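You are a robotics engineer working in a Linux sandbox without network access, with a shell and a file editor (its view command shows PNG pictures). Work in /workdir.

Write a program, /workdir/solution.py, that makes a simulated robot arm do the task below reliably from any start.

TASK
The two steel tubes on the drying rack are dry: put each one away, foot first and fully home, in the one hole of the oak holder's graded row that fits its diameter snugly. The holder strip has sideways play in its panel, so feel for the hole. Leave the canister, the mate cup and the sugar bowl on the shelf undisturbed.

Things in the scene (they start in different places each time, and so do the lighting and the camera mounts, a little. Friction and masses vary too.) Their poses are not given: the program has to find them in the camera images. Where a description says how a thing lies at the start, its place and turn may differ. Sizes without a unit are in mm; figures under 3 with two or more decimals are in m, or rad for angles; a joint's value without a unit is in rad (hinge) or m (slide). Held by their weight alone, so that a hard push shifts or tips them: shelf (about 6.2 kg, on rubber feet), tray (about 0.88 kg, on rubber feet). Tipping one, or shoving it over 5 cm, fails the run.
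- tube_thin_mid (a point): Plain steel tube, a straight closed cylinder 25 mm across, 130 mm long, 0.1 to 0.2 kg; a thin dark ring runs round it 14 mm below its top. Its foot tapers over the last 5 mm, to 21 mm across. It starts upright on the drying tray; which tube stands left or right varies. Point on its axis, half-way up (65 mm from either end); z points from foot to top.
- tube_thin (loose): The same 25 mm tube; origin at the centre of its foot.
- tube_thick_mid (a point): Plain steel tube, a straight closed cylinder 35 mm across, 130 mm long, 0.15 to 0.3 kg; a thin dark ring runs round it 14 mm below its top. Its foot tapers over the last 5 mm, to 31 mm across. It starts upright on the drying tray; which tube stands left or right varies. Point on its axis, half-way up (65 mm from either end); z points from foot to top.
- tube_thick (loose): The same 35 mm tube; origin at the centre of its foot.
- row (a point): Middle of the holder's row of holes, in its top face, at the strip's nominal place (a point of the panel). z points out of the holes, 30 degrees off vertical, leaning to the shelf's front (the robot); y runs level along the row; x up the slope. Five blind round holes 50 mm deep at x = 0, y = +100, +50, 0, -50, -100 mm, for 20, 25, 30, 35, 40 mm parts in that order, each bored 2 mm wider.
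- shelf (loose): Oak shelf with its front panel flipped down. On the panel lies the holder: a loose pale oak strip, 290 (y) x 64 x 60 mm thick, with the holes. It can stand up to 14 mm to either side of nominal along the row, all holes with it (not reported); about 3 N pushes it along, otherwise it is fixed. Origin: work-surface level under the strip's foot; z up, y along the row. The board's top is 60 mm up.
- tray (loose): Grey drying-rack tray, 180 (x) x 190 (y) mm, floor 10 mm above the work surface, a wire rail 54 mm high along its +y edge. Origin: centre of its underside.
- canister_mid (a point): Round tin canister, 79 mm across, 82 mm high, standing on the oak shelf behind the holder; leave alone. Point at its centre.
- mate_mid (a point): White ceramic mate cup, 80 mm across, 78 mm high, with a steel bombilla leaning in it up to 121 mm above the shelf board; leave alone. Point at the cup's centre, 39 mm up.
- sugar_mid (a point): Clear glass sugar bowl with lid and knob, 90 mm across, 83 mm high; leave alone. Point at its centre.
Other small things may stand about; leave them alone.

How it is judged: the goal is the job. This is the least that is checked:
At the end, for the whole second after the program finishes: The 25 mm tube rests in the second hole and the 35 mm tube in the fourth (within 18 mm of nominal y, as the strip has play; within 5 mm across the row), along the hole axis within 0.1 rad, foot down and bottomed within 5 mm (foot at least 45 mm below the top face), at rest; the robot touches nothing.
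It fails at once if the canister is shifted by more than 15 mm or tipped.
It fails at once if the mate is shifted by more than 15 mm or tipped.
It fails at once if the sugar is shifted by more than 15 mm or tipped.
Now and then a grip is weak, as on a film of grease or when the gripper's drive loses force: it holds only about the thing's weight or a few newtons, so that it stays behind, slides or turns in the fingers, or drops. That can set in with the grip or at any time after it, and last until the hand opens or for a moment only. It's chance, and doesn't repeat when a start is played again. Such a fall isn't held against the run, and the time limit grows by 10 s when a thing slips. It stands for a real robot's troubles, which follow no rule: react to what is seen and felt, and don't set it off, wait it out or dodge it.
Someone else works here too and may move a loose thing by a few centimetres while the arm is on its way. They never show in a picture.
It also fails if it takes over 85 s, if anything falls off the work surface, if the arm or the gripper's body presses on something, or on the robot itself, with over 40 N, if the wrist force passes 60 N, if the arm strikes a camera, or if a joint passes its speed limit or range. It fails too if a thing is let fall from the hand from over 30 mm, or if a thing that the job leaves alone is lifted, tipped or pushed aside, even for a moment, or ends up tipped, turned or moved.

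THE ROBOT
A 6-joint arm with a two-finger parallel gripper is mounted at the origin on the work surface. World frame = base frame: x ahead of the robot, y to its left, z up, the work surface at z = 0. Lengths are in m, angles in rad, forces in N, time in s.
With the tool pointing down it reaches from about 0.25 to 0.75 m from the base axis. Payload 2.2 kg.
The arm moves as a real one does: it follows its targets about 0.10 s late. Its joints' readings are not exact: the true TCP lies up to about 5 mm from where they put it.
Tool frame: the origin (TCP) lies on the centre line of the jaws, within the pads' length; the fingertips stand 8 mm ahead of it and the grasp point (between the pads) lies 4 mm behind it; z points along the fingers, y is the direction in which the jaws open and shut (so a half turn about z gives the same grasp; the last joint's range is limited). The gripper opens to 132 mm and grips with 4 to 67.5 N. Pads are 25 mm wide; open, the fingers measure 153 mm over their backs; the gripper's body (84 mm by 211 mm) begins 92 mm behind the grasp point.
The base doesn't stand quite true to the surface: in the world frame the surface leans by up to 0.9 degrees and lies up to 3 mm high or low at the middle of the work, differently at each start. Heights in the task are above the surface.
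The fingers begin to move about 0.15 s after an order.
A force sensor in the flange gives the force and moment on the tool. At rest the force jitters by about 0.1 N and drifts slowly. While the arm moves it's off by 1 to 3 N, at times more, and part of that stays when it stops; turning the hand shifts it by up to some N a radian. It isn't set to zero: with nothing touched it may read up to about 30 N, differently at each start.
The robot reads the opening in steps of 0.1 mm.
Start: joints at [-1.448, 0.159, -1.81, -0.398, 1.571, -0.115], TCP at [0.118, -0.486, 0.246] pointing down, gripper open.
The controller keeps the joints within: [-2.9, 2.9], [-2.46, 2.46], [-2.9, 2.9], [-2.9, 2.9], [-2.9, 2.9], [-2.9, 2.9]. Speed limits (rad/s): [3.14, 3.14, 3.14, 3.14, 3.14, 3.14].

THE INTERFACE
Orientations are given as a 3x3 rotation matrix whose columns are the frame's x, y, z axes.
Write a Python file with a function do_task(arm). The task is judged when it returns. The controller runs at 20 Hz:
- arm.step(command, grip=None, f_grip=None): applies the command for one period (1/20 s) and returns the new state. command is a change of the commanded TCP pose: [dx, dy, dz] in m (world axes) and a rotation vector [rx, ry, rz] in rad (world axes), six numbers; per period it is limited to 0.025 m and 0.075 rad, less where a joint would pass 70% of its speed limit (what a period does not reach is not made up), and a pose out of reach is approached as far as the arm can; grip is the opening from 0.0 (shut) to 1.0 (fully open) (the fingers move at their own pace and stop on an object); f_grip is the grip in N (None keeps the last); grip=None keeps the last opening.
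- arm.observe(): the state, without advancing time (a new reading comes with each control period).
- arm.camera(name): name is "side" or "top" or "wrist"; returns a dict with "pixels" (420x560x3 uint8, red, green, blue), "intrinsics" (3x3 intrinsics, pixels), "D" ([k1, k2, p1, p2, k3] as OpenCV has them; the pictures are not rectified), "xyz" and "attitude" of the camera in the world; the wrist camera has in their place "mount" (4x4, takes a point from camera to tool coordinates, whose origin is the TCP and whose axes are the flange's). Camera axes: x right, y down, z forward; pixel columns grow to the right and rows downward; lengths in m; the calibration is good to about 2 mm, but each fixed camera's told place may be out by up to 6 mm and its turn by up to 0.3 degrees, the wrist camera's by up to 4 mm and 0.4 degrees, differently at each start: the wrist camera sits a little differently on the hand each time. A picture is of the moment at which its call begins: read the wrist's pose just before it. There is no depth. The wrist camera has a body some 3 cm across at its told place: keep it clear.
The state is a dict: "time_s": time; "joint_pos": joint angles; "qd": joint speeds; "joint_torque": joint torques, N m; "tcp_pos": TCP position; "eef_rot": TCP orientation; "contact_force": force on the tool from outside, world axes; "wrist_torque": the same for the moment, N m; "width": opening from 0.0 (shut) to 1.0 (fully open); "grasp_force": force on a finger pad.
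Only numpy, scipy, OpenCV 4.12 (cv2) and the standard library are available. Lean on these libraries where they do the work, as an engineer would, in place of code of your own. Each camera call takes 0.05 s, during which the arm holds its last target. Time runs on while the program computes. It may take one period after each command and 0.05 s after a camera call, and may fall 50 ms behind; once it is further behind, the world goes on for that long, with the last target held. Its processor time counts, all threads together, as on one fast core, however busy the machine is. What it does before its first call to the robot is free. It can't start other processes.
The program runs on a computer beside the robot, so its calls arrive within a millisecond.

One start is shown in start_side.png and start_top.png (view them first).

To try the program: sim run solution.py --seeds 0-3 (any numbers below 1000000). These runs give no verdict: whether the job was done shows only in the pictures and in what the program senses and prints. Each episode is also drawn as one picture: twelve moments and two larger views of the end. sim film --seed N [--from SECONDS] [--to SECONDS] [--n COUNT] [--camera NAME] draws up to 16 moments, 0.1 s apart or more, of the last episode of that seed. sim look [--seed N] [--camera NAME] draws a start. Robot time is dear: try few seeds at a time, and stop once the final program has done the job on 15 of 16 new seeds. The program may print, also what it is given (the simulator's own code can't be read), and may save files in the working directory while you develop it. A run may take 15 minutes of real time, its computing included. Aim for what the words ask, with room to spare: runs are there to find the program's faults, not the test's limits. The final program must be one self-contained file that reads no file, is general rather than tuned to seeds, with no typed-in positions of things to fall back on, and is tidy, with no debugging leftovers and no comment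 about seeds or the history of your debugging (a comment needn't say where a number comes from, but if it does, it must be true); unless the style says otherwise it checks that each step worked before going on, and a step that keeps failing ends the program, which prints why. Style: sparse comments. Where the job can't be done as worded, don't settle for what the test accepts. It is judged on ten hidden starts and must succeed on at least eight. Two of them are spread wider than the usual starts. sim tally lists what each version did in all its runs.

View /workdir/start_side.png

View /workdir/start_top.png

```bash
cd /workdir; ls -la; sim --help; sim run --help; sim look --help; sim film --help; nproc; python3 -c "import cv2,scipy,numpy;print(cv2.__version__,scipy.__version__,numpy.__version__)"; python3 -c "import matplotlib"
```

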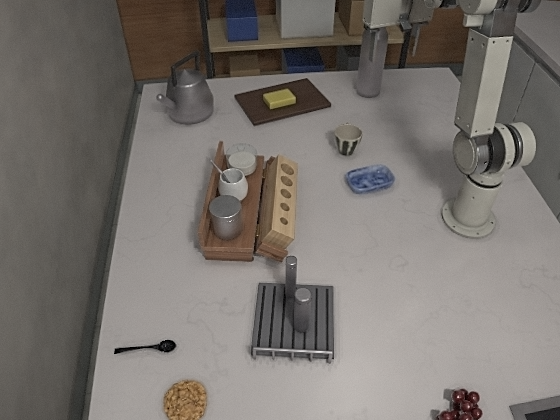

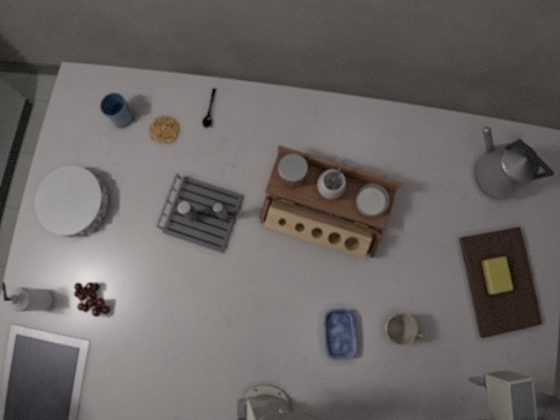

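```text
total 608
drwxr-xr-x  3 agent agent   4096 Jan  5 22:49 .
drwxr-xr-x 23 root  root    4096 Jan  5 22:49 ..
drwxr-xr-x  2 agent agent   4096 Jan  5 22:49 pics
-rw-r--r--  1 agent agent 310712 Jan  1  1970 start_side.png
-rw-r--r--  1 agent agent 298909 Jan  1  1970 start_top.png
usage: sim [-h] {run,look,film,tally} ...

positional arguments:
  {run,look,film,tally}

options:
  -h, --help            show this help message and exit
usage: sim run [-h] [--seeds SEEDS] [--film] program

positional arguments:
  program

options:
  -h, --help     show this help message and exit
  --seeds SEEDS
  --film
usage: sim look [-h] [--seed SEED] [--camera CAMERA]

options:
  -h, --help       show this help message and exit
  --seed SEED
  --camera CAMERA
usage: sim film [-h] [--seed SEED] [--from START] [--to STOP] [--n N]
                [--camera CAMERA]

options:
  -h, --help       show this help message and exit
  --seed SEED
  --from START
  --to STOP
  --n N
  --camera CAMERA
4
4.12.0 1.16.1 2.3.5
Traceback (most recent call last):
  File "<string>", line 1, in <module>
    import matplotlib
ModuleNotFoundError: No module named 'matplotlib'
```

```bash
cd /workdir; ls pics; sim tally; for s in 0 1 2 3 4 5 6 7; do sim look --seed $s --camera top; done; sim look --seed 0 --camera wrist; ls pics
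```

```bash
cd /workdir; mkdir -p data; cat > probe.py <<'E'
import numpy as np, cv2, pickle, time, os
np.set_printoptions(precision=4,suppress=True)
def do_task(arm):
    s=arm.observe(); print(s)
    d={n:arm.camera(n) for n in ("top","side","wrist")}
    for n,c in d.items(): print(n,{k:v for k,v in c.items() if k!='pixels'})
    d['s']=s
    pickle.dump(d,open('data/p_%d.pkl'%(time.time()*1000),'wb'))
E
sim run probe.py --seeds 0-1; ls data pics
```

```text
no runs yet
picture: /workdir/pics/look_1.png
picture: /workdir/pics/look_2.png
picture: /workdir/pics/look_3.png
picture: /workdir/pics/look_4.png
picture: /workdir/pics/look_5.png
picture: /workdir/pics/look_6.png
picture: /workdir/pics/look_7.png
picture: /workdir/pics/look_8.png
picture: /workdir/pics/look_9.png
look_1.png
look_2.png
look_3.png
look_4.png
look_5.png
look_6.png
look_7.png
look_8.png
look_9.png
```

```text
seed 0: ran (1.45 s)
  peaks (forces smoothed over 0.04 s; joint_speed as a share of its limit): {'wrist_N': 0.02, 'joint_speed': 0.0}
  printed:
    {'time_s': 0.0, 'joint_pos': array([-1.4476,  0.1594, -1.8106, -0.3971,  1.5708, -0.1146]), 'qd': array([ 0.0008, -0.    , -0.0006,  0.0001, -0.0007,  0.    ]), 'joint_torque': array([ -0.0355, -22.5606,  11.8235,  -3.0091,   0.0018,   0.0036]), 'tcp_pos': array([ 0.1177, -0.4855,  0.2456]), 'eef_rot': array([[ 0.2356, -0.9719, -0.0003],
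           [-0.9719, -0.2356,  0.0021],
           [-0.0021, -0.0002, -1.    ]]), 'contact_force': array([  4.077 ,   7.1888, -12.    ]), 'wrist_torque': array([ 0.2513, -0.0224,  0.0727]), 'grasp_force': 0.0, 'width': 1.000271985494107}
    top {'intrinsics': array([[425.45  ,   0.    , 283.5037],
           [  0.    , 425.45  , 207.8235],
           [  0.    ,   0.    ,   1.    ]]), 'D': array([-0.132,  0.   ,  0.   ,  0.   ,  0.   ]), 'xyz': array([ 0.336 , -0.0049,  1.2094]), 'attitude': array([[-0.0073, -0.9805,  0.1964],
           [-1.    ,  0.0084,  0.0051],
           [-0.0066, -0.1963, -0.9805]])}
    side {'intrinsics': array([[467.2323,   0.    , 277.341 ],
           [  0.    , 467.2323, 222.5227],
           [  0.    ,   0.    ,   1.    ]]), 'D': array([-0.1391,  0.    ,  0.    ,  0.    ,  0.    ]), 'xyz': array([0.601 , 0.7975, 0.9057]), 'attitude': array([[-0.9993,  0.0127, -0.035 ],
           [ 0.0335,  0.7169, -0.6964],
           [ 0.0162, -0.6971, -0.7168]])}
    wrist {'intrinsics': array([[298.9293,   0.    , 283.9305],
           [  0.    , 298.9293, 207.4686],
           [  0.    ,   0.    ,   1.    ]]), 'D': array([-0.0028,  0.    ,  0.    ,  0.    ,  0.    ]), 'mount': array([[-0.0013, -0.9688, -0.2478,  0.0792],
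           [ 1.    , -0.0015,  0.0008, -0.0023],
           [-0.0011, -0.2478,  0.9688, -0.1921],
           [ 0.    ,  0.    ,  0.    ,  1.    ]])}
seed 1: ran (1.45 s)
  peaks (forces smoothed over 0.04 s; joint_speed as a share of its limit): {'wrist_N': 0.02, 'joint_speed': 0.0}
  printed:
    {'time_s': 0.0, 'joint_pos': array([-1.4476,  0.1595, -1.8106, -0.3971,  1.5708, -0.1146]), 'qd': array([-0.0002,  0.0002, -0.0008,  0.0007,  0.0011,  0.0008]), 'joint_torque': array([  0.2059, -22.7647,  11.7899,  -2.9969,   0.031 ,   0.0085]), 'tcp_pos': array([ 0.1177, -0.4855,  0.2456]), 'eef_rot': array([[ 0.2355, -0.9719, -0.0003],
           [-0.9719, -0.2355,  0.0022],
           [-0.0022, -0.0002, -1.    ]]), 'contact_force': array([ 0.8917, -7.3148, -3.1068]), 'wrist_torque': array([ 0.0217, -0.0027,  0.0246]), 'grasp_force': 0.0, 'width': 1.000271985494107}
    top {'intrinsics': array([[425.45  ,   0.    , 283.5037],
           [  0.    , 425.45  , 207.8235],
           [  0.    ,   0.    ,   1.    ]]), 'D': array([-0.132,  0.   ,  0.   ,  0.   ,  0.   ]), 'xyz': array([0.3335, 0.0168, 1.2305]), 'attitude': array([[-0.0413, -0.9804,  0.1924],
           [-0.9991,  0.0421, -0.0001],
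           [-0.008 , -0.1922, -0.9813]])}
    side {'intrinsics': array([[467.2323,   0.    , 277.341 ],
           [  0.    , 467.2323, 222.5227],
           [  0.    ,   0.    ,   1.    ]]), 'D': array([-0.1391,  0.    ,  0.    ,  0.    ,  0.    ]), 'xyz': array([0.6117, 0.8201, 0.9095]), 'attitude': array([[-0.9976,  0.0508, -0.0462],
           [ 0.0687,  0.7127, -0.6981],
           [-0.0026, -0.6996, -0.7145]])}
    wrist {'intrinsics': array([[298.9293,   0.    , 283.9305],
           [  0.    , 298.9293, 207.4686],
           [  0.    ,   0.    ,   1.    ]]), 'D': array([-0.0028,  0.    ,  0.    ,  0.    ,  0.    ]), 'mount': array([[-0.0013, -0.9688, -0.2478,  0.0792],
           [ 1.    , -0.0015,  0.0008, -0.0023],
           [-0.0011, -0.2478,  0.9688, -0.1921],
           [ 0.    ,  0.    ,  0.    ,  1.    ]])}
2 run
data:
p_1799214003681.pkl
p_1799214003724.pkl

pics:
look_1.png
look_2.png
look_3.png
look_4.png
look_5.png
look_6.png
look_7.png
look_8.png
look_9.png
```

```bash
cd /workdir; python3 -c "
import cv2,numpy as np
I=[cv2.imread(f'pics/look_{i}.png') for i in range(1,10)]
print([i.shape for i in I])
cv2.imwrite('m.png',np.vstack([np.hstack(I[k*3:k*3+3]) for k in range(3)]))"
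```

View /workdir/m.png

```text
[(420, 560, 3), (420, 560, 3), (420, 560, 3), (420, 560, 3), (420, 560, 3), (420, 560, 3), (420, 560, 3), (420, 560, 3), (420, 560, 3)]
```

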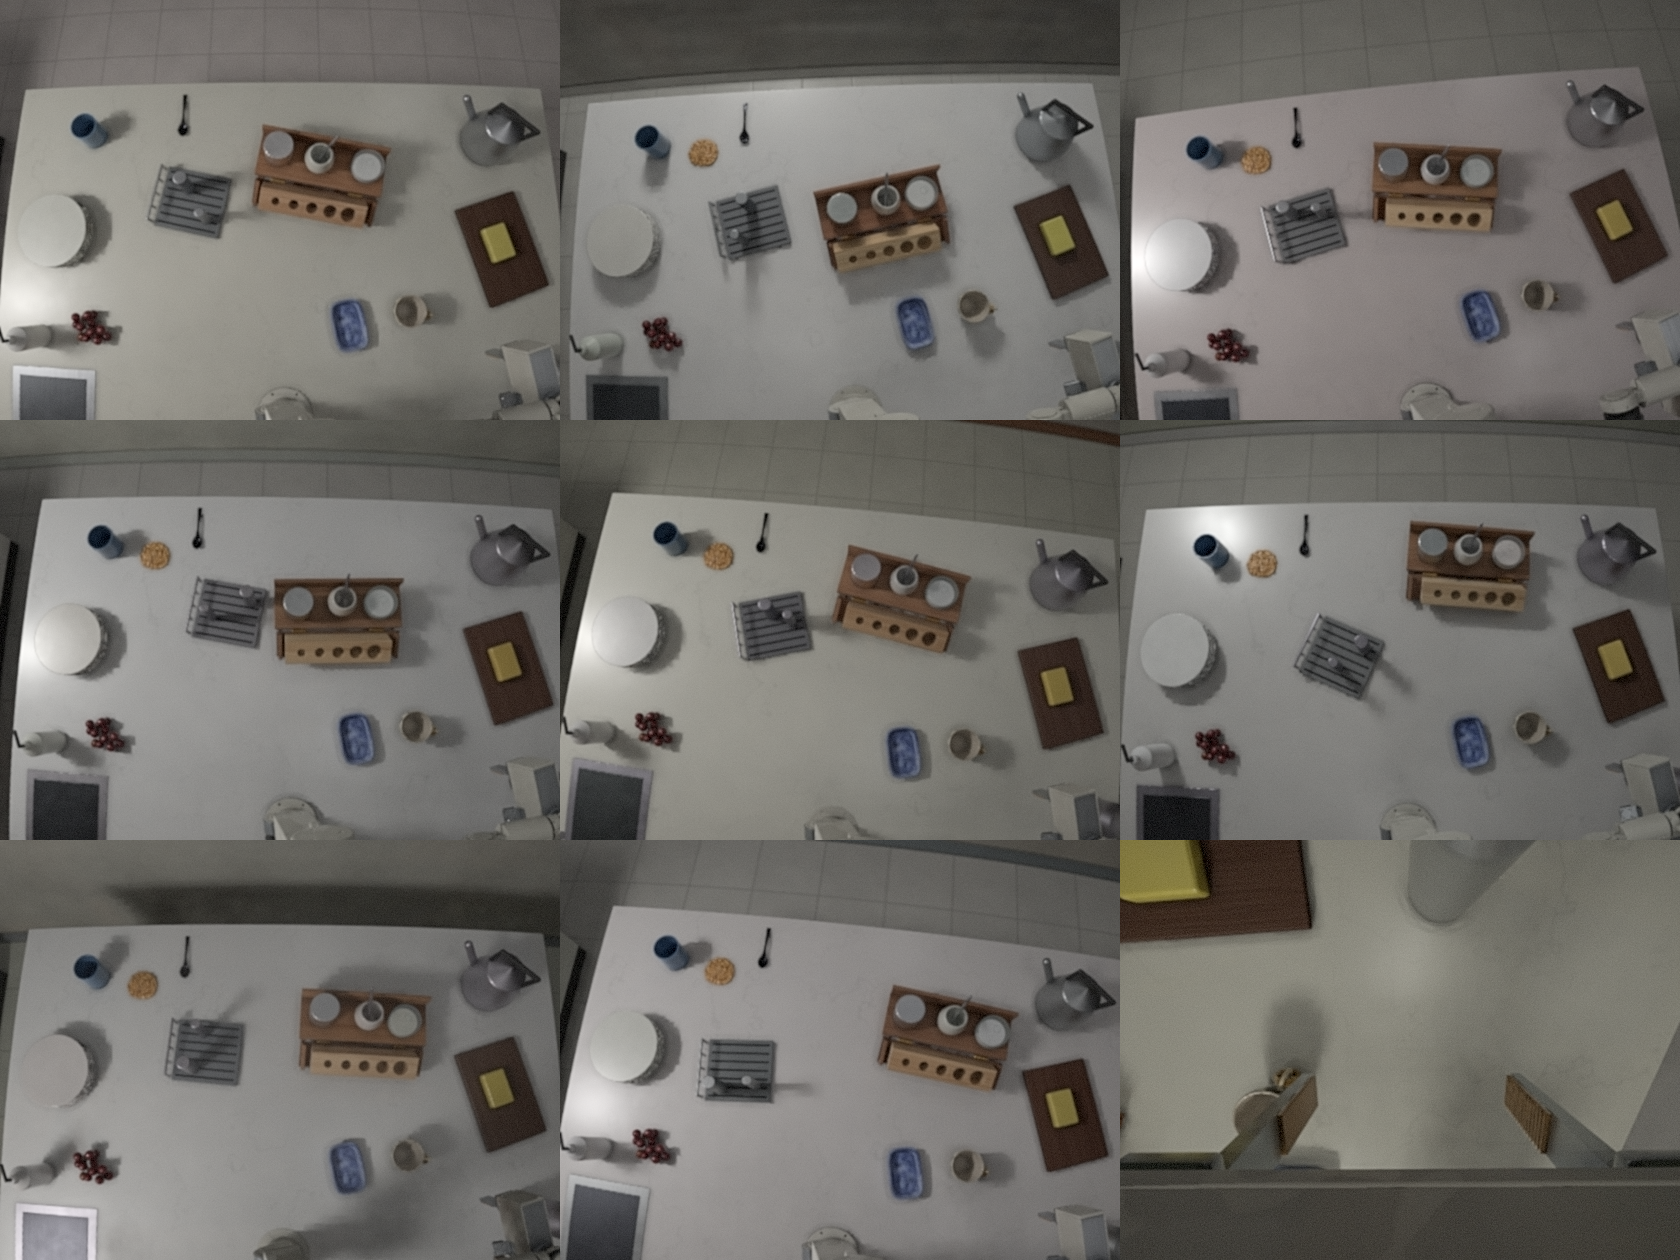

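```bash
cd /workdir; cat > probe.py <<'E'
import numpy as np, cv2, pickle, time, os
from scipy.spatial.transform import Rotation as Rot
np.set_printoptions(precision=4,suppress=True)
def hit(c,uv,z):
    n=cv2.undistortPoints(np.array([[uv]],float),c['intrinsics'],c['D'])[0,0]
    d=c['attitude']@np.r_[n,1]; return c['xyz']+d*(z-c['xyz'][2])/d[2]
def down(yaw,tilt=0):
    return (Rot.from_euler('z',yaw)*Rot.from_euler('y',-tilt)).as_matrix()@np.diag([1,-1,-1.])
def do_task(arm):
    s=arm.observe(); log=[]; pics=[]
    cmd=[s['tcp_pos'].copy(),s['eef_rot'].copy()]
    def move(p,R,v=.35,grip=None,f=None):
        p0,R0=cmd; p=np.array(p); w=Rot.from_matrix(R@R0.T).as_rotvec()
        n=int(max(np.linalg.norm(p-p0)/v,np.linalg.norm(w)/.9,.3)*20*1.5); a0=0
        for i in range(1,n+1):
            t=i/n;a=t*t*(3-2*t); log.append(arm.step(np.r_[p-p0,w]*(a-a0),grip,f)); a0=a
        cmd[:]=p,R
        for i in range(8): log.append(arm.step(np.zeros(6)))
        s=log[-1]; print(round(s['time_s'],2),(s['tcp_pos']-p)*1e3,s['joint_pos'],s['contact_force'],s['wrist_torque'])
    def snap(ns=('wrist',)):
        for n in ns:
            s=arm.observe(); c=arm.camera(n); c['s']=s; c['name']=n; pics.append(c)
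    snap(('top','side'))
    T=hit(pics[0],(192,201),.01); S=hit(pics[0],(311,208),.1); print(T,S)
    move([.33,-.3,.33],down(-.7)); 
    z=Rot.from_euler('z',-.2).apply([-.5,0,.866])
    move(S+z*.2,down(-.2,.5236)); snap()
    move(S+z*.13,down(-.2,.5236),grip=.25); snap()
    move(S+z*.06,down(-.2,.5236),grip=1); snap(('wrist','side'))
    move(S+z*.2,down(-.2,.5236),grip=0);snap()
    move(T+[-.05,0,.26],down(0),grip=1); snap()
    move(T+[0,0,.19],down(0)); snap()
    move(T+[0,0,.19],down(1.2)); snap(('wrist','side'))
    move(T+[0,0,.19],down(-1.0),grip=.5); snap()
    move(T+[0,0,.25],down(-1.0,.6)); snap()
    pickle.dump((pics,log),open('data/probe0.pkl','wb'))
E
sim run probe.py --seeds 0; python3 -c "
import cv2,numpy as np,pickle
P,L=pickle.load(open('data/probe0.pkl','rb'))
I=[p['pixels'][...,::-1] for p in P[1:]]
cv2.imwrite('m.png',np.vstack([np.hstack(I[k*3:k*3+3]) for k in range(4)]))"
```

View /workdir/m.png

```text
seed 0: ran (18.35 s)
  peaks (forces smoothed over 0.04 s; joint_speed as a share of its limit): {'wrist_N': 2.54, 'joint_speed': 0.5}
  printed:
    [0.5987 0.2671 0.01  ] [ 0.5571 -0.0723  0.1   ]
    1.75 [-0.3041 -0.0635  1.7866] [-0.867  -0.0488 -1.733  -0.1179  1.5708 -0.1671] [  0.419    7.2692 -13.163 ] [0.1785 0.1022 0.0552]
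    3.35 [ 0.4042 -0.4295  1.6524] [-0.2534 -0.057  -2.4153 -1.3136  1.5978 -0.0469] [ -1.3368   4.086  -14.8836] [0.1588 0.9331 0.1   ]
    4.25 [-1.1107 -0.2362 -1.396 ] [-0.2485  0.2326 -2.4311 -1.6129  1.595  -0.0419] [ -1.6118   5.2514 -14.8605] [0.1876 0.9267 0.1291]
    5.15 [ 0.058  -0.4309  1.9654] [-0.244   0.5056 -2.3732 -1.8353  1.5926 -0.0382] [ -2.3384   4.4943 -15.4578] [0.1633 0.9552 0.1086]
    6.2 [0.2994 0.4082 0.5499] [-0.251  -0.0547 -2.4172 -1.3169  1.5966 -0.0453] [ -0.9934   4.9689 -15.2722] [0.1718 0.9236 0.1158]
    8.05 [ 0.524  -1.5113  2.1979] [ 0.3571  0.4215 -1.358  -0.2129  1.5696  0.3584] [ -2.7989   3.7957 -12.2145] [0.0096 0.1236 0.041 ]
    8.95 [-0.8283  0.4589 -1.2763] [ 0.3338  0.6015 -1.3191 -0.3476  1.5697  0.3326] [ -4.2728   3.6507 -12.27  ] [0.0159 0.1502 0.045 ]
    11.4 [ 0.0494 -0.4886  1.0072] [ 0.331   0.5982 -1.3191 -0.3484  1.5724 -0.869 ] [ -2.914   -3.5336 -12.8502] [-0.1818 -0.007   0.0427]
    15.55 [ 0.5958 -1.2511  1.7554] [ 0.331   0.5982 -1.3165 -0.3458  1.5688  1.3325] [  1.1219   6.7603 -12.6021] [0.2012 0.0707 0.061 ]
    17.0 [ 0.4144 -0.9959  1.3397] [ 0.55    0.5712 -1.3165 -0.3311  0.9688  1.547 ] [  2.4444   5.9097 -16.2394] [0.919  0.6073 0.1436]
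seed 0 drawn, picture: /workdir/pics/film_3_0.png
1 run
```

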